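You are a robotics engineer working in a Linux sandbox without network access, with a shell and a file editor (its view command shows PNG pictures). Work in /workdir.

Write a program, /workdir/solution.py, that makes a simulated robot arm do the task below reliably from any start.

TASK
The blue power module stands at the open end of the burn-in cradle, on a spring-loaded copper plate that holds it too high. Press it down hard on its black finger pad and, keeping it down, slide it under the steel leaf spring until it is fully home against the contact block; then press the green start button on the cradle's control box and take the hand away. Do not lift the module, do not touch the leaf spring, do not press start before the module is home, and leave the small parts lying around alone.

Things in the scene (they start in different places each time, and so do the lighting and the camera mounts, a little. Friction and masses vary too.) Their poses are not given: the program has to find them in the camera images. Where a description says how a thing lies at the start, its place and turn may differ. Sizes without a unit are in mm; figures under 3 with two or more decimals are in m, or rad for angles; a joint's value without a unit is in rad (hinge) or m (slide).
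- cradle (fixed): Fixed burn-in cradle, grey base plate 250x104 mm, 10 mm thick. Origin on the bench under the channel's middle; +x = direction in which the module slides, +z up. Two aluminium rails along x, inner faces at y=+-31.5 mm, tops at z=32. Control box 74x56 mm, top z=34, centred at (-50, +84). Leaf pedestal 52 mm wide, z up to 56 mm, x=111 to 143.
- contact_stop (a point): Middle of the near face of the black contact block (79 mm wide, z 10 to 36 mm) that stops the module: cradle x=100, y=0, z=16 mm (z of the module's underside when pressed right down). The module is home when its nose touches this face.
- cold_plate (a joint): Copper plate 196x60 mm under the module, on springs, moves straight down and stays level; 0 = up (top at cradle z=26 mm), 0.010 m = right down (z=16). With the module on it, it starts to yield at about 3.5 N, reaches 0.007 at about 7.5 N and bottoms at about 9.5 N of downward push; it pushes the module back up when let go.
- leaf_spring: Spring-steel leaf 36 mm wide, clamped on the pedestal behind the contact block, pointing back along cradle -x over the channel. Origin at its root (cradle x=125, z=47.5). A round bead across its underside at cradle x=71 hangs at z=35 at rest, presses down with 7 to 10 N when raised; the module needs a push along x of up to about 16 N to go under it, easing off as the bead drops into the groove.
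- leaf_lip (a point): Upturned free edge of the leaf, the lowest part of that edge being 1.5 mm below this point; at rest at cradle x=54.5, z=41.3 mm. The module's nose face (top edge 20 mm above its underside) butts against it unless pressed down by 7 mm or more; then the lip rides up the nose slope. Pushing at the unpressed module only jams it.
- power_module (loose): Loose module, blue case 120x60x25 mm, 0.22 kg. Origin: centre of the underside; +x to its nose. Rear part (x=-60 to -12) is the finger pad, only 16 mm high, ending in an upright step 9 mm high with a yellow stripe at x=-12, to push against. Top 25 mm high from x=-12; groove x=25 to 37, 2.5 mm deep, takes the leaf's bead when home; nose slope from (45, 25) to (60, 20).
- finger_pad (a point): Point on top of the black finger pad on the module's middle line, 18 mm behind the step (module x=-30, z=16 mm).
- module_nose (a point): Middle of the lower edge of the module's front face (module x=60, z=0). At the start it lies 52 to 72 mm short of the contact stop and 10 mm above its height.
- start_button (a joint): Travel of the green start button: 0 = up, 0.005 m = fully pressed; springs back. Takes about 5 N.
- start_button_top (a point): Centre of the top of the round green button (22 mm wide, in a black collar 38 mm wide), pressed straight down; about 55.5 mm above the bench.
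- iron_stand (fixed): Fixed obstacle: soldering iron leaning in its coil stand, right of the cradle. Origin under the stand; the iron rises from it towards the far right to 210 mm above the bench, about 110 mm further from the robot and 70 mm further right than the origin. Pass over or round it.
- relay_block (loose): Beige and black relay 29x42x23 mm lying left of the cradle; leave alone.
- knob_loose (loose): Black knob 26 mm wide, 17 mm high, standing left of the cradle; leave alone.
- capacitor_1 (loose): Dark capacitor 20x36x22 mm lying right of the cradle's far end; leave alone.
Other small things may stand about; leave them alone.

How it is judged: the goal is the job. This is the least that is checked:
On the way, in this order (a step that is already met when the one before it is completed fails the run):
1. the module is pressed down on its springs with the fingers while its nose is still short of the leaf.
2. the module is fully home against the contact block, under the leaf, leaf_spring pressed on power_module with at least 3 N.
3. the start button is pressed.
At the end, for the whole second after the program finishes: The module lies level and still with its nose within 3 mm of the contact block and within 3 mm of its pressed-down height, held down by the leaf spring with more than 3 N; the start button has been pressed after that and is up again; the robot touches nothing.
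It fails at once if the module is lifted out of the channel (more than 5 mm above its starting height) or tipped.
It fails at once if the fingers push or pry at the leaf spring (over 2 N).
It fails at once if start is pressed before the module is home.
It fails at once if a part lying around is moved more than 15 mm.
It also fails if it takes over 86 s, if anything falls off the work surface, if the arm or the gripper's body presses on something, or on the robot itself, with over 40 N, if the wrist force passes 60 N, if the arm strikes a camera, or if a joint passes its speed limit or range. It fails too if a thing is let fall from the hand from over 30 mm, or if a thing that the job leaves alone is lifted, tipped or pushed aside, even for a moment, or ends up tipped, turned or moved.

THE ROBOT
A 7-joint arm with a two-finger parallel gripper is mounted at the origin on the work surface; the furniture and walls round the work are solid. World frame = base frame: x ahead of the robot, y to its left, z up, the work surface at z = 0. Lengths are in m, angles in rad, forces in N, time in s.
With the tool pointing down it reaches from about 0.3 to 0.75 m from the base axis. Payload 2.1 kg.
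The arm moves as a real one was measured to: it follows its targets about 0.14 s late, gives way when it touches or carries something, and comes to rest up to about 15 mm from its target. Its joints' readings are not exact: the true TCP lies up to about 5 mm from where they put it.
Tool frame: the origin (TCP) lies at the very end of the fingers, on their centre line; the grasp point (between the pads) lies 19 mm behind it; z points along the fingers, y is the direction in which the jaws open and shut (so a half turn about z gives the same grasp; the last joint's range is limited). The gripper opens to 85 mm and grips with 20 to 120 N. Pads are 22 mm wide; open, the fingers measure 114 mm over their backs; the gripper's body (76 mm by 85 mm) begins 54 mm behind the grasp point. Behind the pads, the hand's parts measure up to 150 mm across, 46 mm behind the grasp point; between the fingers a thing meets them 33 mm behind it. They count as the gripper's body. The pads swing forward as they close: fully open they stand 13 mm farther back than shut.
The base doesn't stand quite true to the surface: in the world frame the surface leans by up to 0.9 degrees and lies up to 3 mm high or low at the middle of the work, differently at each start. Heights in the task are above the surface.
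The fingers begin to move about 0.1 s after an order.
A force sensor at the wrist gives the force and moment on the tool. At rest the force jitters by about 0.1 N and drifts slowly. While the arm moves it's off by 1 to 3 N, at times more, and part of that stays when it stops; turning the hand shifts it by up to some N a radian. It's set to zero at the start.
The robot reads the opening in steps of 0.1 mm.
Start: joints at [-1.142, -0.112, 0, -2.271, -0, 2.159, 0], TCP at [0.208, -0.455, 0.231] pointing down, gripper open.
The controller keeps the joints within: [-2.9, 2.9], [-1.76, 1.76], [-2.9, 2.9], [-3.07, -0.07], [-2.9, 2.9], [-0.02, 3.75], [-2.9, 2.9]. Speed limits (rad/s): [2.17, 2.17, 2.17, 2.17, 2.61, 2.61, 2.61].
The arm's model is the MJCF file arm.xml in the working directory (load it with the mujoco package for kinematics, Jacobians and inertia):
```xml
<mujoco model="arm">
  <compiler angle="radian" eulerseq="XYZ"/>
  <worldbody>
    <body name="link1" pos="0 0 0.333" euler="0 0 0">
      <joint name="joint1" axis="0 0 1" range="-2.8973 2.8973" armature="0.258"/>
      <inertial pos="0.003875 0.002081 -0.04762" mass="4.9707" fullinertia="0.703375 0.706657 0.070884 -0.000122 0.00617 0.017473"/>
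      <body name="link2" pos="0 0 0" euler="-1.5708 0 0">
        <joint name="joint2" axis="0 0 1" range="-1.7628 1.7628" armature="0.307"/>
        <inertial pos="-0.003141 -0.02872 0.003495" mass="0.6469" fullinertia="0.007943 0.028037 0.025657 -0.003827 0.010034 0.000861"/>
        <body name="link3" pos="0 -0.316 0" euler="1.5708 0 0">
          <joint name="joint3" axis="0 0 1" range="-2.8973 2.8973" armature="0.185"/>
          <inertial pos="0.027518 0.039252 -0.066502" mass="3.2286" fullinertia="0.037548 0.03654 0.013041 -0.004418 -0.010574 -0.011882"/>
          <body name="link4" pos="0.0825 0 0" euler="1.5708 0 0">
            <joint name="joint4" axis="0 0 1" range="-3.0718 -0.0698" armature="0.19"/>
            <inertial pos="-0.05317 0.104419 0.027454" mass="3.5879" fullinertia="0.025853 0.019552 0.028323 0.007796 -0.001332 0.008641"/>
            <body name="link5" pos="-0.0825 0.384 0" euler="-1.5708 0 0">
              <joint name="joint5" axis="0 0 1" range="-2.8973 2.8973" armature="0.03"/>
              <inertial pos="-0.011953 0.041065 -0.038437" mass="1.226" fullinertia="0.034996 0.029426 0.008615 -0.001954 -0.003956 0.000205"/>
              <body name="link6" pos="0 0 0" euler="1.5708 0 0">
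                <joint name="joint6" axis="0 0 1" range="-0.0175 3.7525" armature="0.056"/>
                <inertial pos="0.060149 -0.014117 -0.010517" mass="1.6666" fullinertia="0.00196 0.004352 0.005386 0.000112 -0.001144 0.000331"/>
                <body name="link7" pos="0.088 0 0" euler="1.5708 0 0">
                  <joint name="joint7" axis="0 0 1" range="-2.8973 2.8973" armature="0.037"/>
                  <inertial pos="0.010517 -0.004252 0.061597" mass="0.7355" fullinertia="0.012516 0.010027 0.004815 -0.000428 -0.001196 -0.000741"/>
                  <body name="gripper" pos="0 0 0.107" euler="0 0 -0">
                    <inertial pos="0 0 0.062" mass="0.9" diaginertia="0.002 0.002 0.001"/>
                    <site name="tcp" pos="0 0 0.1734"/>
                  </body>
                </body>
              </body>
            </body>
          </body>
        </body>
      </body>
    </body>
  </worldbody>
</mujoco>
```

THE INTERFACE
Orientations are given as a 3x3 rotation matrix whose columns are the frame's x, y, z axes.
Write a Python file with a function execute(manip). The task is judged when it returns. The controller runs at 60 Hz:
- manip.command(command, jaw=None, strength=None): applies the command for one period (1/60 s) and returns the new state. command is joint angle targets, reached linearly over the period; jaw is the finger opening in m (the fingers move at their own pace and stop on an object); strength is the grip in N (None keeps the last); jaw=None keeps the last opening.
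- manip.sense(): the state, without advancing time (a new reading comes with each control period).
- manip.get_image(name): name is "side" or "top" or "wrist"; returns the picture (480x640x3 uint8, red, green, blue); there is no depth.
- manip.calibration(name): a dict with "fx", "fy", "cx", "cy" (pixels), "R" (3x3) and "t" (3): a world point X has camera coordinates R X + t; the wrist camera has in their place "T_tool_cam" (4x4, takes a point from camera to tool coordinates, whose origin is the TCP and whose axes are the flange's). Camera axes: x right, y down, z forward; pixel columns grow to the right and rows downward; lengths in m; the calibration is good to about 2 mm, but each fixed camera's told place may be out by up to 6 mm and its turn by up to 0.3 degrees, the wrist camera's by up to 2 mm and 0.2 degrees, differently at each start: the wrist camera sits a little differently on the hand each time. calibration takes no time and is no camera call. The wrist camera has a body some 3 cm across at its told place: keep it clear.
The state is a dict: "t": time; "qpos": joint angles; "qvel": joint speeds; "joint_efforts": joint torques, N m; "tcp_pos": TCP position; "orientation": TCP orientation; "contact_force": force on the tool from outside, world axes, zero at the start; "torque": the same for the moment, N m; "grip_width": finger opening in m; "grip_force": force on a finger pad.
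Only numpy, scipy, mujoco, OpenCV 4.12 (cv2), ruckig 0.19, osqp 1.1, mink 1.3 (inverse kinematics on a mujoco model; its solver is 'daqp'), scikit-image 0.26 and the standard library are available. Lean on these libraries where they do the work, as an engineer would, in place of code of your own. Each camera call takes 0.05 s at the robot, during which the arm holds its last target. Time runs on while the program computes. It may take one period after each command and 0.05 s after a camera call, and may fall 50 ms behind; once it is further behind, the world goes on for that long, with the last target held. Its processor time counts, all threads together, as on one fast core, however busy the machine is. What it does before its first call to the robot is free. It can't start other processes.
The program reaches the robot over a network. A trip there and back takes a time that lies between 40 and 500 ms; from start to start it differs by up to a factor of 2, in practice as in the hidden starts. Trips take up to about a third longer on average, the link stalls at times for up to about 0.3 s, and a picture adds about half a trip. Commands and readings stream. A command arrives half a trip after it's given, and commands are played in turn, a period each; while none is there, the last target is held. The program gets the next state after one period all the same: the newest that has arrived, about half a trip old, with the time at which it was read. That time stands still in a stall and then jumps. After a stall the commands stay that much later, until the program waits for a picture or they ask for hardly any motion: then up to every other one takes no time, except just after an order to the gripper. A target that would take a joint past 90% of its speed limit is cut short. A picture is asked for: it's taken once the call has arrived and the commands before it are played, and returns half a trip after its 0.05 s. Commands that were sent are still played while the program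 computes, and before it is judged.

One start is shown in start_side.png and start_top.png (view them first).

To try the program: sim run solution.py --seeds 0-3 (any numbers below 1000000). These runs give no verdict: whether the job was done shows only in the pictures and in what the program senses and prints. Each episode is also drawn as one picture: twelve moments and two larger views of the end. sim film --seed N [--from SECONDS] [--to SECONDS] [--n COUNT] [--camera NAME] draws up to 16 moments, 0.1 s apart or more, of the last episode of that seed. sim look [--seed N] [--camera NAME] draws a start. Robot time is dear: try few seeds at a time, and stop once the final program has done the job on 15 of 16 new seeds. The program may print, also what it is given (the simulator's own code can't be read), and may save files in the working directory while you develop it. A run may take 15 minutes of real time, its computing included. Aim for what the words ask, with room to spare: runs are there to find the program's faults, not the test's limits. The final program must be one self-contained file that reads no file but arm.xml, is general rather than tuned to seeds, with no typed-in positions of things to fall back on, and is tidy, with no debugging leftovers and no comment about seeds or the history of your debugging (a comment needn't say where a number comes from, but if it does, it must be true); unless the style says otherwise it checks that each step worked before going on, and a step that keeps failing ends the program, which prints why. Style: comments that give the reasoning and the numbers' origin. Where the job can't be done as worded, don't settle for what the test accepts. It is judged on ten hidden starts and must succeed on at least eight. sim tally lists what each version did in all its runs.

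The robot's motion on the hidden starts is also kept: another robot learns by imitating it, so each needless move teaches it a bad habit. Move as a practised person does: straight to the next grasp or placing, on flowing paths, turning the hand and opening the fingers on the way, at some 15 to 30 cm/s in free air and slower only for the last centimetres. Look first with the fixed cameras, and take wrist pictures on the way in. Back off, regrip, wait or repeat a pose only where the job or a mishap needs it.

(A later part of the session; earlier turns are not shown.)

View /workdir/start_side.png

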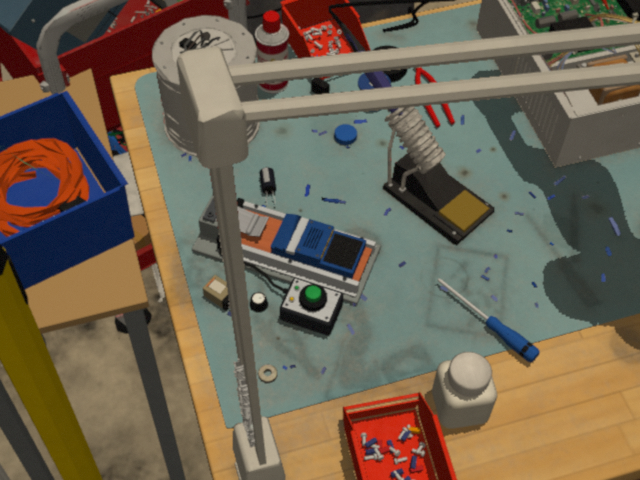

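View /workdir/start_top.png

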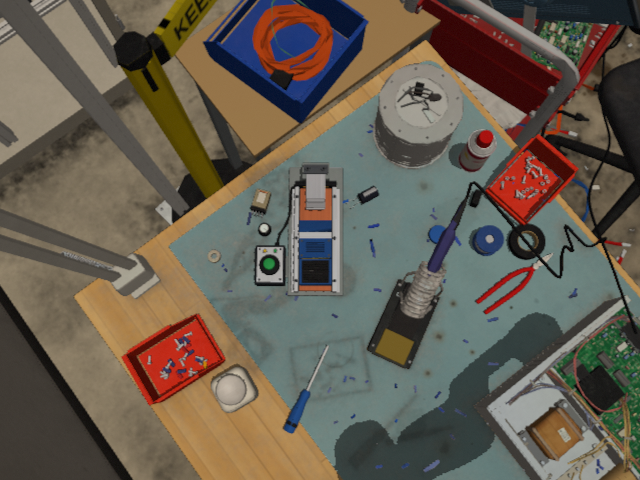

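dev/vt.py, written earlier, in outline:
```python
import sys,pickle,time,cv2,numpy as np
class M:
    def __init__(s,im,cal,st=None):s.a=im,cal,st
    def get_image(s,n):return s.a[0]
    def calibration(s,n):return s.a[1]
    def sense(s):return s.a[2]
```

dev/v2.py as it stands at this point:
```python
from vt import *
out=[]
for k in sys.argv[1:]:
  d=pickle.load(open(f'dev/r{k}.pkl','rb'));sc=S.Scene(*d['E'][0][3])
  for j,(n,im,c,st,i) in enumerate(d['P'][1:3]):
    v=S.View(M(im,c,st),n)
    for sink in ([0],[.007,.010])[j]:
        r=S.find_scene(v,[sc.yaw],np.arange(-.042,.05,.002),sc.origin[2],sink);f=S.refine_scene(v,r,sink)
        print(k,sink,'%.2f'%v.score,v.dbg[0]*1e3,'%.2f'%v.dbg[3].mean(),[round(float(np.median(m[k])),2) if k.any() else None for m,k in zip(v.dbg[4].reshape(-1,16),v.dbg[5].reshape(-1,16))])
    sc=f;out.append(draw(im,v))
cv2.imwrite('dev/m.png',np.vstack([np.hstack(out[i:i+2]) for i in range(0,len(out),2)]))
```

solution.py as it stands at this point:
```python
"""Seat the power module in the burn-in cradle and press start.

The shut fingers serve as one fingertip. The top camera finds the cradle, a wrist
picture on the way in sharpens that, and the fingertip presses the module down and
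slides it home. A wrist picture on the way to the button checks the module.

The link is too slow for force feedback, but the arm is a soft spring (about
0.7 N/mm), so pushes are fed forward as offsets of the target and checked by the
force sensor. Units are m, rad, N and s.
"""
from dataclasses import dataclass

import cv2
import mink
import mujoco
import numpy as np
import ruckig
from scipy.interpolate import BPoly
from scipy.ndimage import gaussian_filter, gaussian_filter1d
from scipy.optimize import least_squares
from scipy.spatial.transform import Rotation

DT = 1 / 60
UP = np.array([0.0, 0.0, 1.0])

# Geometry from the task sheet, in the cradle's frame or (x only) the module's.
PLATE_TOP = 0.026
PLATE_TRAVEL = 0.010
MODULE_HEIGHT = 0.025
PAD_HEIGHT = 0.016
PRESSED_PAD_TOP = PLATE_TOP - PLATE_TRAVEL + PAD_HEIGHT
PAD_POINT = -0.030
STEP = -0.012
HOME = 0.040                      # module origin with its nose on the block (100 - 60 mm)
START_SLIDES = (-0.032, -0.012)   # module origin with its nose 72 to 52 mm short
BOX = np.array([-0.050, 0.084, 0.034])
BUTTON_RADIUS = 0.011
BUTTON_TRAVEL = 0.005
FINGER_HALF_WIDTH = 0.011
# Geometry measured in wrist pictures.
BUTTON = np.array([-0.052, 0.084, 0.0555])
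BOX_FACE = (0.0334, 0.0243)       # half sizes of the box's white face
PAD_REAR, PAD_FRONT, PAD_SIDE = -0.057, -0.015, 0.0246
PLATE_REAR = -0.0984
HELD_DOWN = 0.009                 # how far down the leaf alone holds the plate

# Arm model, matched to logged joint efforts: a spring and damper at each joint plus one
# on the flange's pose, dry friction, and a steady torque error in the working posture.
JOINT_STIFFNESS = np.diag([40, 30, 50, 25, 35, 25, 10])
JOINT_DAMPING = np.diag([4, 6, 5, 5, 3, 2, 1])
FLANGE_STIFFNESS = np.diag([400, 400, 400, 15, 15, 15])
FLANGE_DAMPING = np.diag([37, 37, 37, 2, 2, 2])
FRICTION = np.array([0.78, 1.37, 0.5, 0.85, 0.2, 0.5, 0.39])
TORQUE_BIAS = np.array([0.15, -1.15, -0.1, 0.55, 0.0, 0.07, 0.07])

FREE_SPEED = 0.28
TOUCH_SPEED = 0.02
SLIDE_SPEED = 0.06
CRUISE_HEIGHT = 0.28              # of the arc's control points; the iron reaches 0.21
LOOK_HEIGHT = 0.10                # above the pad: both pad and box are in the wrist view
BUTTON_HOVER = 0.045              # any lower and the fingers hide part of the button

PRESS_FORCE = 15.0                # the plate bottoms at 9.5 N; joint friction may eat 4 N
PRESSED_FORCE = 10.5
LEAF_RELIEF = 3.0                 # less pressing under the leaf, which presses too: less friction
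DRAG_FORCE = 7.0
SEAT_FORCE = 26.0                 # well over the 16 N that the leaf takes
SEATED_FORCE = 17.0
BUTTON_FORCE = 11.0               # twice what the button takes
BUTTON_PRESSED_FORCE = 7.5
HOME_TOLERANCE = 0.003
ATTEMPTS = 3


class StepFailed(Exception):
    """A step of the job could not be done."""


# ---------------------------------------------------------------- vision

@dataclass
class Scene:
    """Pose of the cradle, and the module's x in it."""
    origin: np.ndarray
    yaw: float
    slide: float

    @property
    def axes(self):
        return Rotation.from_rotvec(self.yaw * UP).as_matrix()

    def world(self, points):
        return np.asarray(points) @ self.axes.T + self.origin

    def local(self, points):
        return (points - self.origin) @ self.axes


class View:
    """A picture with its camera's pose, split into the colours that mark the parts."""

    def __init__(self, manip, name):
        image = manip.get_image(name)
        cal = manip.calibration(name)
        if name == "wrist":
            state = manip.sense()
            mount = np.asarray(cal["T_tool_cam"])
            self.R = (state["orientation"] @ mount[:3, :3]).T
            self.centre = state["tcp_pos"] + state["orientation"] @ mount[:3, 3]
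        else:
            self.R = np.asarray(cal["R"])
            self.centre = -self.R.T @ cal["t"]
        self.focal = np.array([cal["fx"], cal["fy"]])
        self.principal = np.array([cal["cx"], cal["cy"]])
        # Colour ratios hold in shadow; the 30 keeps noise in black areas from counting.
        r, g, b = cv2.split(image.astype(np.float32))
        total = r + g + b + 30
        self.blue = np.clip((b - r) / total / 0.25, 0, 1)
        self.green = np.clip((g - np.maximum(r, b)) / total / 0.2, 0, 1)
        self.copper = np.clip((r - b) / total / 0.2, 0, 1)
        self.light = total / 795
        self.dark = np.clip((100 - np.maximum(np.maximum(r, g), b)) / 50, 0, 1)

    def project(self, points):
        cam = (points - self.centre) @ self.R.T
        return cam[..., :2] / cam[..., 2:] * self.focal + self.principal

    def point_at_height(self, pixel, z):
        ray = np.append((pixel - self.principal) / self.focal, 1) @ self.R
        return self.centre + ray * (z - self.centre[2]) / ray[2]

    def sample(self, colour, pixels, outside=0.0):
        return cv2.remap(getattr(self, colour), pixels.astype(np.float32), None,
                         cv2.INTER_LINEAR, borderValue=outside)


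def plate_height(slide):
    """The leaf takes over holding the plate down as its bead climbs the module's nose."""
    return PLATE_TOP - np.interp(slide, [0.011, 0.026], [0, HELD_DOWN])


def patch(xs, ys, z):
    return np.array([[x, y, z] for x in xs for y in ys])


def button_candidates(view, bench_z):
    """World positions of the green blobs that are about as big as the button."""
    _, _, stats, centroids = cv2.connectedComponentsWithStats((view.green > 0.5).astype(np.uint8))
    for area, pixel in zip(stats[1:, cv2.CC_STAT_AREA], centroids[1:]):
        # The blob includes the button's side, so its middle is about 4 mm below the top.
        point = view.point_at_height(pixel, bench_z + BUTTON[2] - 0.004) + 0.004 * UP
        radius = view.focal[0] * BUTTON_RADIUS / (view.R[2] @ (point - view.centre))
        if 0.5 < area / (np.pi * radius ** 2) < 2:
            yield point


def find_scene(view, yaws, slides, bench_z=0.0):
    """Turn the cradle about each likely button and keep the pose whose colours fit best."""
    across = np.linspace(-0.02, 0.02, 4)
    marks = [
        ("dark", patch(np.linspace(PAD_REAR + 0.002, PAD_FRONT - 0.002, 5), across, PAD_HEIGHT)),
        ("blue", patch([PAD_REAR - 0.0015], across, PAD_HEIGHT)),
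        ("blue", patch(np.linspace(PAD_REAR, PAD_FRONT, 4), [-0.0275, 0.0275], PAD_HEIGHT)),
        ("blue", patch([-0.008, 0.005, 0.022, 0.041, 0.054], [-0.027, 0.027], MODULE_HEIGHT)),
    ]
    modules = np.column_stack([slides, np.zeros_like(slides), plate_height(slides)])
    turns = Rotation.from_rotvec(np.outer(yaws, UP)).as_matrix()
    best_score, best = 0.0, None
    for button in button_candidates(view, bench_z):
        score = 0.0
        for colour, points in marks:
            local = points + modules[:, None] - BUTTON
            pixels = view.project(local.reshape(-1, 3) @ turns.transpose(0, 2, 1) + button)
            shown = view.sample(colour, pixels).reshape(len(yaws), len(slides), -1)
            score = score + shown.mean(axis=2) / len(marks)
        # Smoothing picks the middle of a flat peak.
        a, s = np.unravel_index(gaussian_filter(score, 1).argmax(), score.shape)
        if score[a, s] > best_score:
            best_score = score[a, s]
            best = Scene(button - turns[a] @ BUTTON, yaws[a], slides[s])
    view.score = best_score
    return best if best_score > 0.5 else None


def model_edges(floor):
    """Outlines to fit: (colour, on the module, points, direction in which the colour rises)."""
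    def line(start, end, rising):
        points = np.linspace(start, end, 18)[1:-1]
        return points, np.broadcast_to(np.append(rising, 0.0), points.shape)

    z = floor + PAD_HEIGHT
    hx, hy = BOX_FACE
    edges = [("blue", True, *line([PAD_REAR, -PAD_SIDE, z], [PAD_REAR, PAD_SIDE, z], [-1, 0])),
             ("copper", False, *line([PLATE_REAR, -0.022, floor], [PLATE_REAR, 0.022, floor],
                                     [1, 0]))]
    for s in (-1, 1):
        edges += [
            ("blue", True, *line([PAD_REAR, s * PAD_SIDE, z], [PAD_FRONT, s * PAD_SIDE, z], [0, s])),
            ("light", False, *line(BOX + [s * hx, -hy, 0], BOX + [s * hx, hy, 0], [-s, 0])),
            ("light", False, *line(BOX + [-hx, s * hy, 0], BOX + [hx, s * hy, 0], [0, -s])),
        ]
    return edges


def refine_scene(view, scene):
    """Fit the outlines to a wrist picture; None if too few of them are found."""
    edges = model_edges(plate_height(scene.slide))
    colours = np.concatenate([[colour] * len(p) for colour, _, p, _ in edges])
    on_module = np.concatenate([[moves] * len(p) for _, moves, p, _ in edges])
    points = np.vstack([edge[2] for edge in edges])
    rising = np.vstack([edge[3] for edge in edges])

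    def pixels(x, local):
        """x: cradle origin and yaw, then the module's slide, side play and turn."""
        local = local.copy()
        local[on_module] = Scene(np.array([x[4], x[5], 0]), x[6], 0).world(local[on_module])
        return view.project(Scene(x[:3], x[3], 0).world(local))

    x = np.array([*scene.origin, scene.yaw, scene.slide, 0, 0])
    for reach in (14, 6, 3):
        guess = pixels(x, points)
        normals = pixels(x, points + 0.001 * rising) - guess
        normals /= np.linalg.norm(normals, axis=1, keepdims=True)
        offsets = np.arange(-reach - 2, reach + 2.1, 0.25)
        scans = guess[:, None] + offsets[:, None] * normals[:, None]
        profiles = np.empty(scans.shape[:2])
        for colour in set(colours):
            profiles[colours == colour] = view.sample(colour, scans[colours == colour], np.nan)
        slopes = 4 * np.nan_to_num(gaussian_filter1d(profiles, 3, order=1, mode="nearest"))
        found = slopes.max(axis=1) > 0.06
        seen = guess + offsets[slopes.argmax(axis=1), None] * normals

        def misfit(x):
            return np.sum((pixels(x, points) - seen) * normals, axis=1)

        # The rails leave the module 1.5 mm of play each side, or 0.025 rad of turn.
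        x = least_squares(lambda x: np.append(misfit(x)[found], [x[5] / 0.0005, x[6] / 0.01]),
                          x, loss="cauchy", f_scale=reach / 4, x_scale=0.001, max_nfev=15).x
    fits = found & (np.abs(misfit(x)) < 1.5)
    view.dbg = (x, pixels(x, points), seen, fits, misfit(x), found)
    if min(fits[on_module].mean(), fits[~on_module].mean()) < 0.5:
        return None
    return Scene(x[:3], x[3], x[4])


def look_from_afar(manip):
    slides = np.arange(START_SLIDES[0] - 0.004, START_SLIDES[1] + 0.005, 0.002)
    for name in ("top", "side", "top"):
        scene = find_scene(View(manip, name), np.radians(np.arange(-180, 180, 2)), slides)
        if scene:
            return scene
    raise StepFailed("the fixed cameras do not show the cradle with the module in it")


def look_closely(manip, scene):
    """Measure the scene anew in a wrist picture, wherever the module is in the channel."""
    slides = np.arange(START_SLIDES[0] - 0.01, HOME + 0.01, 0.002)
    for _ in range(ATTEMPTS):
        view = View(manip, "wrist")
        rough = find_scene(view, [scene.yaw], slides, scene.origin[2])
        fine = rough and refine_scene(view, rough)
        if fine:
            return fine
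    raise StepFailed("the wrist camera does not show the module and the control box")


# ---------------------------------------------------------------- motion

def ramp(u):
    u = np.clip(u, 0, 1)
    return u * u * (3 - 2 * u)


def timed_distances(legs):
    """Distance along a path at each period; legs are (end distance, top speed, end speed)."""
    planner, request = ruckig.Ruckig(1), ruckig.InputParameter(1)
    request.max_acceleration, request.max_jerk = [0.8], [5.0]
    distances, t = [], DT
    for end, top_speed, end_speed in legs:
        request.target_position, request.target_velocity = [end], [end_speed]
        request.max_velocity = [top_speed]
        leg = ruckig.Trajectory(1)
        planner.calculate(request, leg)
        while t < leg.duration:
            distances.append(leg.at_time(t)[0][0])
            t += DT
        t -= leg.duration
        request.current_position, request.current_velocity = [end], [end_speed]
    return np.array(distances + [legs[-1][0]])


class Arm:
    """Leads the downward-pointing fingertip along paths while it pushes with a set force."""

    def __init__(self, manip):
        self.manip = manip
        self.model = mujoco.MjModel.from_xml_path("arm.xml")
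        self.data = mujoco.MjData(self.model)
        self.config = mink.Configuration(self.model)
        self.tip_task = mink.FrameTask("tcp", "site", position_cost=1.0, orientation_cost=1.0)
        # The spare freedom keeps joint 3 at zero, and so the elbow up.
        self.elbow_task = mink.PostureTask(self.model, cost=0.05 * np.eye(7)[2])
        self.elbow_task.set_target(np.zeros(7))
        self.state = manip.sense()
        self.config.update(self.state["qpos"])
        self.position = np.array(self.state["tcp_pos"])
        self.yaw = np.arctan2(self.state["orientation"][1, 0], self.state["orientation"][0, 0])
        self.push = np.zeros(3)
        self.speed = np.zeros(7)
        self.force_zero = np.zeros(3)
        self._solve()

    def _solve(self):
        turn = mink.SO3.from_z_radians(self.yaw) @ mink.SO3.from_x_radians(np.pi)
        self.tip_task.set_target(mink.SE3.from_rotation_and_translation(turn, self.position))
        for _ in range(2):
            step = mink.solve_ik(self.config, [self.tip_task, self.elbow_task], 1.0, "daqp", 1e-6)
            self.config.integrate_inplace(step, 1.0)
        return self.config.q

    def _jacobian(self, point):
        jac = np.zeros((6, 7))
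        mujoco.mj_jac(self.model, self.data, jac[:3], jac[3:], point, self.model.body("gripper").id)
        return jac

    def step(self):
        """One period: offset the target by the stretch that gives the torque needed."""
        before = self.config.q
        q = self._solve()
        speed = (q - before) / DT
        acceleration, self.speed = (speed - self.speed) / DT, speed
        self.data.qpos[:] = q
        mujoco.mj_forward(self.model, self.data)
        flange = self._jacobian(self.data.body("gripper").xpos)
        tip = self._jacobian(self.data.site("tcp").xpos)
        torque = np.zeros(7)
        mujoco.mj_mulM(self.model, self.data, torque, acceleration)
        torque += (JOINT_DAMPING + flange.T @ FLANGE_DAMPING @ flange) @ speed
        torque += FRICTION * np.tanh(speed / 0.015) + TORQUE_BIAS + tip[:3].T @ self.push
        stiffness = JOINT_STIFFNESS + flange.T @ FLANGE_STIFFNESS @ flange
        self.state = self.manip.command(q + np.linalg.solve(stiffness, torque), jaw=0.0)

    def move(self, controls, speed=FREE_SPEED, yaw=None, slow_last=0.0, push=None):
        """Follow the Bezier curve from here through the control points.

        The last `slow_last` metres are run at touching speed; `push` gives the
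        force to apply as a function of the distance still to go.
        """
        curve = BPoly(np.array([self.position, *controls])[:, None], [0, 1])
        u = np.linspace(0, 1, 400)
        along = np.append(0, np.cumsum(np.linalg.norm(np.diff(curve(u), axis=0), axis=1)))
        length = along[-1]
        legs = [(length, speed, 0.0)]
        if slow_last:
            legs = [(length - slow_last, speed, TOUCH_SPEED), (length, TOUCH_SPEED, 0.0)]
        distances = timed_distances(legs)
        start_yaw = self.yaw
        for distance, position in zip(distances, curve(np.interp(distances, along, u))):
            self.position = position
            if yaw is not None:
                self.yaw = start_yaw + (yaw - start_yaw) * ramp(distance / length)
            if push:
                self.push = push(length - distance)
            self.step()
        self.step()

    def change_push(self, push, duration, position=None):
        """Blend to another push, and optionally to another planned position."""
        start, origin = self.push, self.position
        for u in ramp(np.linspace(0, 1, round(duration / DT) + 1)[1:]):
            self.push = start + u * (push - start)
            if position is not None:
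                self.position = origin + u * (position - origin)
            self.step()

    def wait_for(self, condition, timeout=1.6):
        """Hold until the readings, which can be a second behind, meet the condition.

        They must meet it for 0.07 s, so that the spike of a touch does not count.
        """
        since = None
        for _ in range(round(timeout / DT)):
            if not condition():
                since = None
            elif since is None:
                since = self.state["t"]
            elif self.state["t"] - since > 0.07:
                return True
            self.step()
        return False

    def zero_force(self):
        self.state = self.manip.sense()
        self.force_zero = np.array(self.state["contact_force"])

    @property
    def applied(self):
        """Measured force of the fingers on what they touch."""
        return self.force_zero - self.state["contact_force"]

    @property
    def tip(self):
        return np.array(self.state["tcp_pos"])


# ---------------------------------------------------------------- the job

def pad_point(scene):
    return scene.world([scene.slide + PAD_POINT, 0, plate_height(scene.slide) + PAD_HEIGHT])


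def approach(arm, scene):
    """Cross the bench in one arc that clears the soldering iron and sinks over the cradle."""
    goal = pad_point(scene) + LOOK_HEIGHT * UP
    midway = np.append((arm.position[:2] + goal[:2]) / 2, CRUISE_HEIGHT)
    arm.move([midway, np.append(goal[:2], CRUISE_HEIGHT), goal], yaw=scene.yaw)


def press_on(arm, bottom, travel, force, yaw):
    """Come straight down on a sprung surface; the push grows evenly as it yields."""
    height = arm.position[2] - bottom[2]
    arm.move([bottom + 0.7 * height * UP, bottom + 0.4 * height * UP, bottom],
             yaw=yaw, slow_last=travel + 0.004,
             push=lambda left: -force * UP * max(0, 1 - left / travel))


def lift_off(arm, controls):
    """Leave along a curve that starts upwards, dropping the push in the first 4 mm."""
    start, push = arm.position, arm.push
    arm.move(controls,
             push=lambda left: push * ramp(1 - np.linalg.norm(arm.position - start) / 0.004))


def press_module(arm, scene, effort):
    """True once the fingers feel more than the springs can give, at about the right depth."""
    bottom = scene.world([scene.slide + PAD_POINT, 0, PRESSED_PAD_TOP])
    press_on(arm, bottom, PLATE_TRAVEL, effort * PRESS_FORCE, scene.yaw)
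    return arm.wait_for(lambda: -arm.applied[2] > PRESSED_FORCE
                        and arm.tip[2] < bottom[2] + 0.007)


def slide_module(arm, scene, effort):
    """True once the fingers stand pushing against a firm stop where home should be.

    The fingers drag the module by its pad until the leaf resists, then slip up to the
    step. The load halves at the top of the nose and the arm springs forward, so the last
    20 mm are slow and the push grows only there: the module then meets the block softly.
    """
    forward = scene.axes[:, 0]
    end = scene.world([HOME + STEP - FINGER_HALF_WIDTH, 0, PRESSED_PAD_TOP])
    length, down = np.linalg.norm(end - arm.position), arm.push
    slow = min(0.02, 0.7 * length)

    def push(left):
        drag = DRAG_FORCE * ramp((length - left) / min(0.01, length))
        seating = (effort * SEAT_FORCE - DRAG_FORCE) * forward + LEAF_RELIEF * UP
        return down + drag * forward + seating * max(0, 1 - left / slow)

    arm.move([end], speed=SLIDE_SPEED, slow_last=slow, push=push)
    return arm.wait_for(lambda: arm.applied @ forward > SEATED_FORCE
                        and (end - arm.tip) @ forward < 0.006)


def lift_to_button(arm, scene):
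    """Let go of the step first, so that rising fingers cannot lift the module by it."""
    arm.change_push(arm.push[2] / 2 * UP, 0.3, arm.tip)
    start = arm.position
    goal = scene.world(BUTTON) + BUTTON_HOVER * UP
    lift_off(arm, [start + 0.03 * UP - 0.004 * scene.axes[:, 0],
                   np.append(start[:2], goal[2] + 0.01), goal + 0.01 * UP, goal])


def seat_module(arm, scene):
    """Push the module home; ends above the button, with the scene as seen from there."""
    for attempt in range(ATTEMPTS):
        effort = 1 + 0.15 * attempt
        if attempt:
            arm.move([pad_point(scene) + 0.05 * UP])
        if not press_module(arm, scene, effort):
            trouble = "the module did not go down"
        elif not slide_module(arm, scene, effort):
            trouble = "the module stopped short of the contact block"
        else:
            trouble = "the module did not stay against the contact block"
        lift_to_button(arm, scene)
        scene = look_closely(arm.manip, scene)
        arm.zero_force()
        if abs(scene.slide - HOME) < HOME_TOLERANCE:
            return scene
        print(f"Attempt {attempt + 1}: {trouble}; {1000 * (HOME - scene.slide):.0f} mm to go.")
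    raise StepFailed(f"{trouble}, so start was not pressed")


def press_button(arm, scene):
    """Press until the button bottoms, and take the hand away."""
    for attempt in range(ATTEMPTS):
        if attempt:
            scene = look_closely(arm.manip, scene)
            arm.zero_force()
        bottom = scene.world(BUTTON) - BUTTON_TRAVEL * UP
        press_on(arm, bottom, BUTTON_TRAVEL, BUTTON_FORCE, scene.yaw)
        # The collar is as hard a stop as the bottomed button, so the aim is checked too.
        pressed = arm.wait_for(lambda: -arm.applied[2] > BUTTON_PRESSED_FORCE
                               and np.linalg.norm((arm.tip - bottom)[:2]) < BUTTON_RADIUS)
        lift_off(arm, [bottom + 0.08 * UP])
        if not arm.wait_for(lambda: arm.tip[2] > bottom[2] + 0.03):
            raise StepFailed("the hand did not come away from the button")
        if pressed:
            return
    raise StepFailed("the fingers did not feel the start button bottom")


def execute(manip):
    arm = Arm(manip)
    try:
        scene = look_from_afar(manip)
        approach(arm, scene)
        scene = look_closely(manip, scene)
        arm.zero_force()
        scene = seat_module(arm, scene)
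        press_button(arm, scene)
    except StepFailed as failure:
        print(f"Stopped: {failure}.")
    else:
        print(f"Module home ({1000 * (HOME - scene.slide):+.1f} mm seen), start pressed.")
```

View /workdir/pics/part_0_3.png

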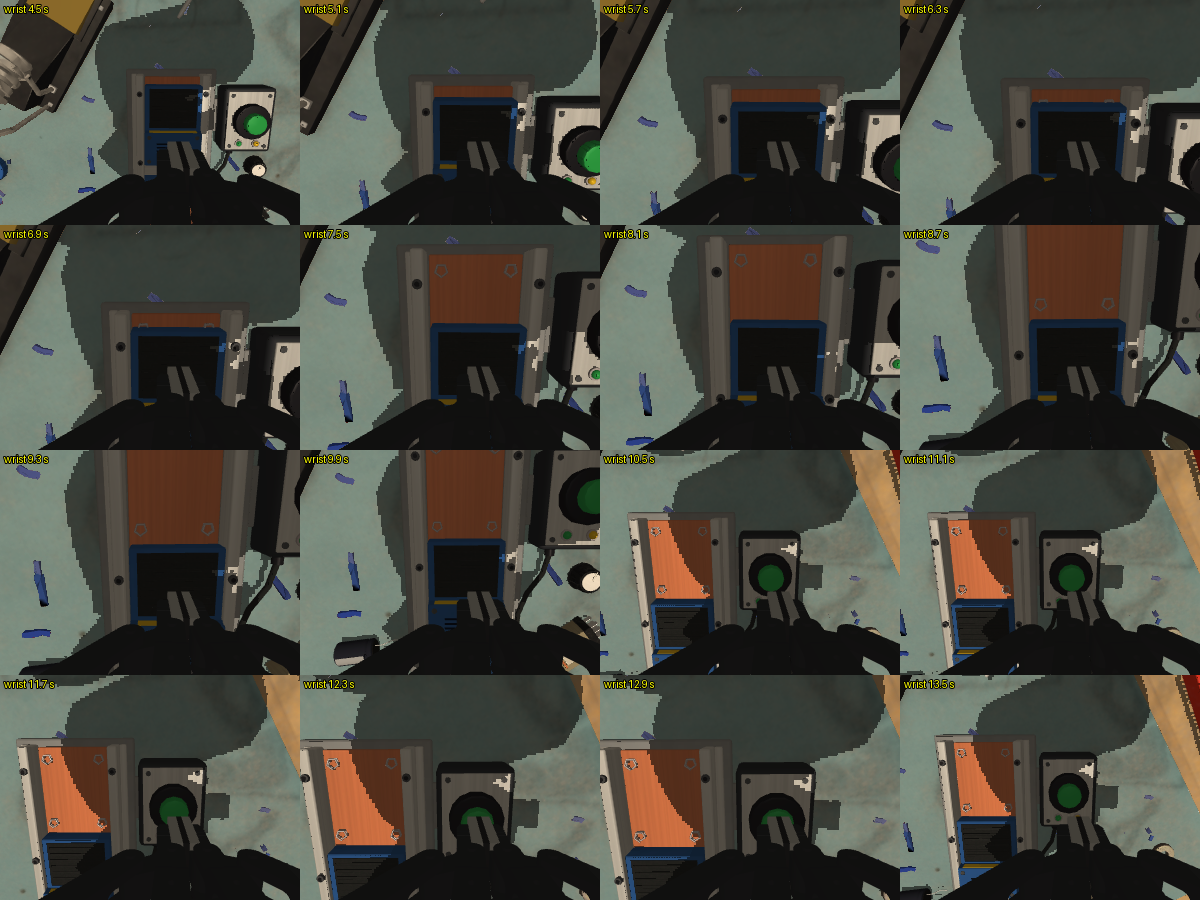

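```bash
cd /workdir; cat > dev/v3.py <<'E'
from vt import *
for k in range(int(sys.argv[1]),int(sys.argv[2])+1):
  d=pickle.load(open(f'dev/r{k}.pkl','rb'));sc=S.Scene(*d['E'][0][3]);row=[]
  for j,(n,im,c,st,i) in enumerate(d['P'][1:]):
    v=S.View(M(im,c,st),n);r=S.find_scene(v,[sc.yaw],np.arange(-.042,.05,.002),sc.origin[2]);sc=S.refine_scene(v,r);f=v.dbg[3].reshape(-1,16).mean(1)
    row.append('score %.2f mod %.2f crd %.2f qv %.3f dev %.1f creep %.1f'%(v.score,f[[0,2,5]].mean(),f[[1,3,4,6,7]].mean(),abs(st['qvel']).max(),1e3*np.linalg.norm(st['tcp_pos']-d['L'][i-1][2]),1e3*np.linalg.norm(st['tcp_pos']-d['L'][i+8][1]['tcp_pos'])))
  P=np.array([l[2] for l in d['L'][:d['P'][1][4]]]);dist=np.linalg.norm(P[:,:2]-P[-1,:2],axis=1)
  print(k,' | '.join(row),'z at 15,10,5cm',np.interp([.15,.1,.05],dist[::-1],P[::-1,2])*1e3)
E
python dev/v3.py 0 8; sed -n 1,80p solution.py
```

```text
0 score 0.78 mod 1.00 crd 0.96 qv 0.004 dev 1.4 creep 0.0 | score 0.70 mod 0.88 crd 0.82 qv 0.004 dev 2.2 creep 0.0 z at 15,10,5cm [251.6 246.7 233.9]
1 score 0.84 mod 1.00 crd 0.96 qv 0.004 dev 1.2 creep 0.0 | score 0.62 mod 0.90 crd 0.84 qv 0.002 dev 1.4 creep 0.0 z at 15,10,5cm [251.2 240.  219.4]
2 score 0.86 mod 1.00 crd 0.97 qv 0.003 dev 1.5 creep 0.0 | score 0.74 mod 0.94 crd 0.86 qv 0.004 dev 1.4 creep 0.0 z at 15,10,5cm [250.2 238.9 218.2]
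3 score 0.56 mod 1.00 crd 0.96 qv 0.004 dev 1.1 creep 0.0 | score 0.62 mod 0.88 crd 0.82 qv 0.003 dev 1.3 creep 0.0 z at 15,10,5cm [250.2 238.9 218.2]
4 score 0.59 mod 1.00 crd 0.96 qv 0.004 dev 1.2 creep 0.0 | score 0.65 mod 0.85 crd 0.84 qv 0.003 dev 0.6 creep 0.0 z at 15,10,5cm [251.7 240.6 219.9]
5 score 0.59 mod 1.00 crd 0.96 qv 0.004 dev 1.2 creep 0.0 | score 0.65 mod 0.88 crd 0.82 qv 0.003 dev 0.7 creep 0.0 z at 15,10,5cm [251.7 240.6 219.9]
6 score 0.84 mod 1.00 crd 0.96 qv 0.004 dev 1.2 creep 0.0 | score 0.67 mod 0.90 crd 0.82 qv 0.003 dev 1.9 creep 0.0 z at 15,10,5cm [251.2 240.  219.4]
7 score 0.82 mod 1.00 crd 0.96 qv 0.003 dev 1.4 creep 0.0 | score 0.65 mod 0.88 crd 0.82 qv 0.003 dev 1.5 creep 0.0 z at 15,10,5cm [250.3 239.  218.4]
8 score 0.84 mod 1.00 crd 0.96 qv 0.002 dev 1.1 creep 0.0 | score 0.73 mod 0.92 crd 0.85 qv 0.003 dev 1.2 creep 0.0 z at 15,10,5cm [251.2 240.1 219.4]
"""Seat the power module in the burn-in cradle and press start.

The shut fingers serve as one fingertip. The top camera finds the cradle, a wrist
picture on the way in sharpens that, and the fingertip presses the module down and
slides it home. A wrist picture on the way to the button checks the module.

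The link is too slow for force feedback, but the arm is a soft spring (about
0.7 N/mm), so pushes are fed forward as offsets of the target and checked by the
force sensor. Units are m, rad, N and s.
"""
from dataclasses import dataclass

import cv2
import mink
import mujoco
import numpy as np
import ruckig
from scipy.interpolate import BPoly
from scipy.ndimage import gaussian_filter, gaussian_filter1d
from scipy.optimize import least_squares
from scipy.spatial.transform import Rotation

DT = 1 / 60
UP = np.array([0.0, 0.0, 1.0])

# Geometry from the task sheet, in the cradle's frame or (x only) the module's.
PLATE_TOP = 0.026
PLATE_TRAVEL = 0.010
MODULE_HEIGHT = 0.025
PAD_HEIGHT = 0.016
PRESSED_PAD_TOP = PLATE_TOP - PLATE_TRAVEL + PAD_HEIGHT
PAD_POINT = -0.030
STEP = -0.012
HOME = 0.040                      # module origin with its nose on the block (100 - 60 mm)
START_SLIDES = (-0.032, -0.012)   # module origin with its nose 72 to 52 mm short
BOX = np.array([-0.050, 0.084, 0.034])
BUTTON_RADIUS = 0.011
BUTTON_TRAVEL = 0.005
FINGER_HALF_WIDTH = 0.011
# Geometry measured in wrist pictures.
BUTTON = np.array([-0.052, 0.084, 0.0555])
BOX_FACE = (0.0334, 0.0243)       # half sizes of the box's white face
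PAD_REAR, PAD_FRONT, PAD_SIDE = -0.057, -0.015, 0.0246
PLATE_REAR = -0.0984
HELD_DOWN = 0.009                 # how far down the leaf alone holds the plate

# Arm model, matched to logged joint efforts: a spring and damper at each joint plus one
# on the flange's pose, dry friction, and a steady torque error in the working posture.
JOINT_STIFFNESS = np.diag([40, 30, 50, 25, 35, 25, 10])
JOINT_DAMPING = np.diag([4, 6, 5, 5, 3, 2, 1])
FLANGE_STIFFNESS = np.diag([400, 400, 400, 15, 15, 15])
FLANGE_DAMPING = np.diag([37, 37, 37, 2, 2, 2])
FRICTION = np.array([0.78, 1.37, 0.5, 0.85, 0.2, 0.5, 0.39])
TORQUE_BIAS = np.array([0.15, -1.15, -0.1, 0.55, 0.0, 0.07, 0.07])

FREE_SPEED = 0.28
TOUCH_SPEED = 0.02
SLIDE_SPEED = 0.06
CRUISE_HEIGHT = 0.28              # of the arc's control points; the iron reaches 0.21
LOOK_HEIGHT = 0.10                # above the pad: both pad and box are in the wrist view
BUTTON_HOVER = 0.045              # any lower and the fingers hide part of the button

PRESS_FORCE = 15.0                # the plate bottoms at 9.5 N; joint friction may eat 4 N
PRESSED_FORCE = 10.5
LEAF_RELIEF = 3.0                 # less pressing under the leaf, which presses too: less friction
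DRAG_FORCE = 7.0
SEAT_FORCE = 26.0                 # well over the 16 N that the leaf takes
SEATED_FORCE = 17.0
BUTTON_FORCE = 11.0               # twice what the button takes
BUTTON_PRESSED_FORCE = 7.5
HOME_TOLERANCE = 0.003
ATTEMPTS = 3


class StepFailed(Exception):
    """A step of the job could not be done."""


# ---------------------------------------------------------------- vision
```

```bash
cd /workdir; python - <<'E'
s=open('solution.py').read()
def rep(a,b):
    global s
    assert a in s,a
    s=s.replace(a,b)
a=s.index("FREE_SPEED = 0.28");b=s.index("class StepFailed")
s=s[:a]+'''FREE_SPEED = 0.28
TOUCH_SPEED = 0.02                # the growing push roughly doubles it; faster hits stops hard
SLIDE_SPEED = 0.06
CRUISE_HEIGHT = 0.28              # of the arc's control points; the iron reaches 0.21
LOOK_HEIGHT = 0.10                # above the pad: both pad and box are in the wrist view
BUTTON_HOVER = 0.045              # low, yet the fingers do not hide the button

# Each *_FORCE is applied; each *_FELT is the least reading that confirms the step.
PRESS_FORCE = 15.0                # the plate bottoms at 9.5 N; joint friction may eat 3 N
PRESS_FELT = 10.0
DRAG_FORCE = 7.0                  # typical measured friction of the pressed module
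SEAT_FORCE = 27.0                 # passing the leaf measures up to 24 N with that friction
SEAT_FELT = 17.0
EXTRA_SEAT_FORCE = 6.0
BUTTON_FORCE = 12.0               # about twice what the button takes
BUTTON_FELT = 7.5
HOME_TOLERANCE = 0.003
ATTEMPTS = 3


'''+s[b:]
rep("> PRESSED_FORCE","> PRESS_FELT");rep("BUTTON_PRESSED_FORCE","BUTTON_FELT")
rep("# Geometry measured in wrist pictures.","# Geometry measured in wrist pictures (the button's height is the sheet's).")
rep("BUTTON = np.array([-0.052, 0.084, 0.0555])","BUTTON = np.array([-0.0524, 0.0835, 0.0555])")
a=s.index("    def __init__(self, manip, name):");b=s.index("        self.focal =")
s=s[:a]+'''    def __init__(self, image, cal, state=None):
        """`state` is the arm's state, needed for the wrist camera only."""
        if state is None:
            self.R = np.asarray(cal["R"])
            self.centre = -self.R.T @ cal["t"]
        else:
            mount = np.asarray(cal["T_tool_cam"])
            self.R = (state["orientation"] @ mount[:3, :3]).T
            self.centre = state["tcp_pos"] + state["orientation"] @ mount[:3, 3]
'''+s[b:]
rep("self.light = total / 795","self.light = (r + g + b) / 765")
rep('''def find_scene(view, yaws, slides, bench_z=0.0):
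    """Turn the cradle about each likely button and keep the pose whose colours fit best."""''','''def find_scene(view, yaws, slides, least_score, bench_z=0.0):
    """Turn the cradle about each likely button and keep the pose whose colours fit best.

    The score is the share of marks on the module that show their colour.
    """''')
rep("best_score, best = 0.0, None","best_score, best = least_score, None")
rep("    view.score = best_score\n    return best if best_score > 0.5 else None\n","    return best\n")
rep("    view.dbg = (x, pixels(x, points), seen, fits, misfit(x), found)\n","")
rep("    for reach in (14, 6, 3):\n","    # Seek each edge along its normal, within fewer pixels each round (a pixel is 0.45 mm).\n    for reach in (16, 8, 3):\n")
rep('''        scene = find_scene(View(manip, name), np.radians(np.arange(-180, 180, 2)), slides)
''','''        view = View(manip.get_image(name), manip.calibration(name))
        scene = find_scene(view, np.radians(np.arange(-180, 180, 2)), slides, least_score=0.55)
''')
rep("def look_closely(manip, scene):","def look_closely(arm, scene):")
rep('''        view = View(manip, "wrist")
        rough = find_scene(view, [scene.yaw], slides, scene.origin[2])
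''','''        view = arm.wrist_view()
        # The fingers hide some marks, so little is asked here: the outline fit is the test.
        rough = find_scene(view, [scene.yaw], slides, least_score=0.25, bench_z=scene.origin[2])
''')
a=s.index("    def zero_force");b=s.index("    @property\n    def applied")
s=s[:a]+'''    def wrist_view(self):
        """Take a picture at the end of a free move, and zero the force while nothing touches."""
        image = self.manip.get_image("wrist")
        self.state = self.manip.sense()

        def at_rest():
            return np.abs(self.state["qvel"]).max() < 0.03

        # After a stall of the link the newest reading can be older than the picture.
        if not at_rest():
            self.wait_for(at_rest)
        self.force_zero = np.array(self.state["contact_force"])
        return View(image, self.manip.calibration("wrist"), self.state)

'''+s[b:]
s=s.replace("look_closely(arm.manip, scene)","look_closely(arm, scene)").replace("look_closely(manip, scene)","look_closely(arm, scene)")
import re
s=re.sub(r" *arm.zero_force\(\)\n","",s)
rep("timeout=1.6","timeout=1.8")
a=s.index("def slide_module");b=s.index("def lift_to_button")
s=s[:a]+'''def slide_module(arm, scene):
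    """True once the fingers stand pushing against a firm stop where home should be.

    The fingers drag the module by its pad until the leaf resists, then slip up to the
    step. The load halves at the top of the nose and the arm springs forward, so the last
    20 mm are slow and the push grows only there, which keeps that spring short.
    """
    forward = scene.axes[:, 0]
    end = scene.world([HOME + STEP - FINGER_HALF_WIDTH, 0, PRESSED_PAD_TOP])
    length, down = np.linalg.norm(end - arm.position), arm.push
    slow = min(0.02, 0.7 * length)

    def push(left):
        drag = DRAG_FORCE * ramp((length - left) / min(0.01, length))
        return down + (drag + (SEAT_FORCE - DRAG_FORCE) * max(0, 1 - left / slow)) * forward

    def stopped_at_home():
        return arm.applied @ forward > SEAT_FELT and (end - arm.tip) @ forward < 0.006

    arm.move([end], speed=SLIDE_SPEED, slow_last=slow, push=push)
    if arm.wait_for(stopped_at_home):
        return True
    arm.change_push(arm.push + EXTRA_SEAT_FORCE * forward, 0.8)
    return arm.wait_for(stopped_at_home)


'''+s[b:]
rep("slide_module(arm, scene, effort)","slide_module(arm, scene)")
rep("        effort = 1 + 0.15 * attempt\n","")
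rep("if not press_module(arm, scene, effort):","if not press_module(arm, scene, PRESS_FORCE + 3 * attempt):")
rep("def press_module(arm, scene, effort):","def press_module(arm, scene, force):")
rep("effort * PRESS_FORCE","force")
rep('''"""Push the module home; ends above the button, with the scene as seen from there."""''','''"""Push the module home, pressing harder at each try; returns the scene seen afterwards."""''')
rep('''        print(f"Module home ({1000 * (HOME - scene.slide):+.1f} mm seen), start pressed.")''','''        print(f"Module home (measured gap {1000 * (HOME - scene.slide):.1f} mm), start pressed.")''')
open('solution.py','w').write(s)
E
cat > dev/stress.py <<'E'
import sys,pickle,numpy as np
sys.path.insert(0,'/workdir');import solution as S
rng=np.random.default_rng(0);bad=n=0;worst=0
class A:
    def __init__(s,v):s.v=v
    def wrist_view(s):return s.v
for k in range(int(sys.argv[1]),int(sys.argv[2])+1):
  d=pickle.load(open(f'dev/r{k}.pkl','rb'));sc=S.Scene(*d['E'][0][3])
  for j,(nm,im,c,st,i) in enumerate(d['P'][1:3]):
    sc=S.look_closely(A(S.View(im,c,st)),sc)
    for _ in range(10):
        g=rng.uniform(.6,1.2)*rng.uniform(.92,1.08,3);v=S.View(np.clip(im*g,0,255).astype('u1'),c,st);dz,dy=rng.uniform(-1,1,2)*[.009,.07 if j==0 else .01]*[1 if j==0 else .3,1];n+=1
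        try:
            f=S.look_closely(A(v),S.Scene(sc.origin+[0,0,dz],sc.yaw+dy,0));e=max(np.linalg.norm(S.pad_point(f)-S.pad_point(sc)),abs(f.slide-sc.slide));worst=max(worst,e)
            if e>.0015:print(k,j,g,dz,dy,e);bad+=1
        except S.StepFailed:print(k,j,g,dz,dy,'fail');bad+=1
print(bad,n,worst)
E
python dev/stress.py 0 8
```

```text
4 0 [0.90383872 0.79941823 0.90825489] 0.007950710799537953 -0.033339037780448784 fail
4 0 [0.60560992 0.57643262 0.65308536] 0.007158571832115869 0.06449308403023804 fail
8 0 [0.6347563  0.61214764 0.63441358] -0.008765861879252063 0.04588680877636035 fail
3 180 0.0006350597638079019
```

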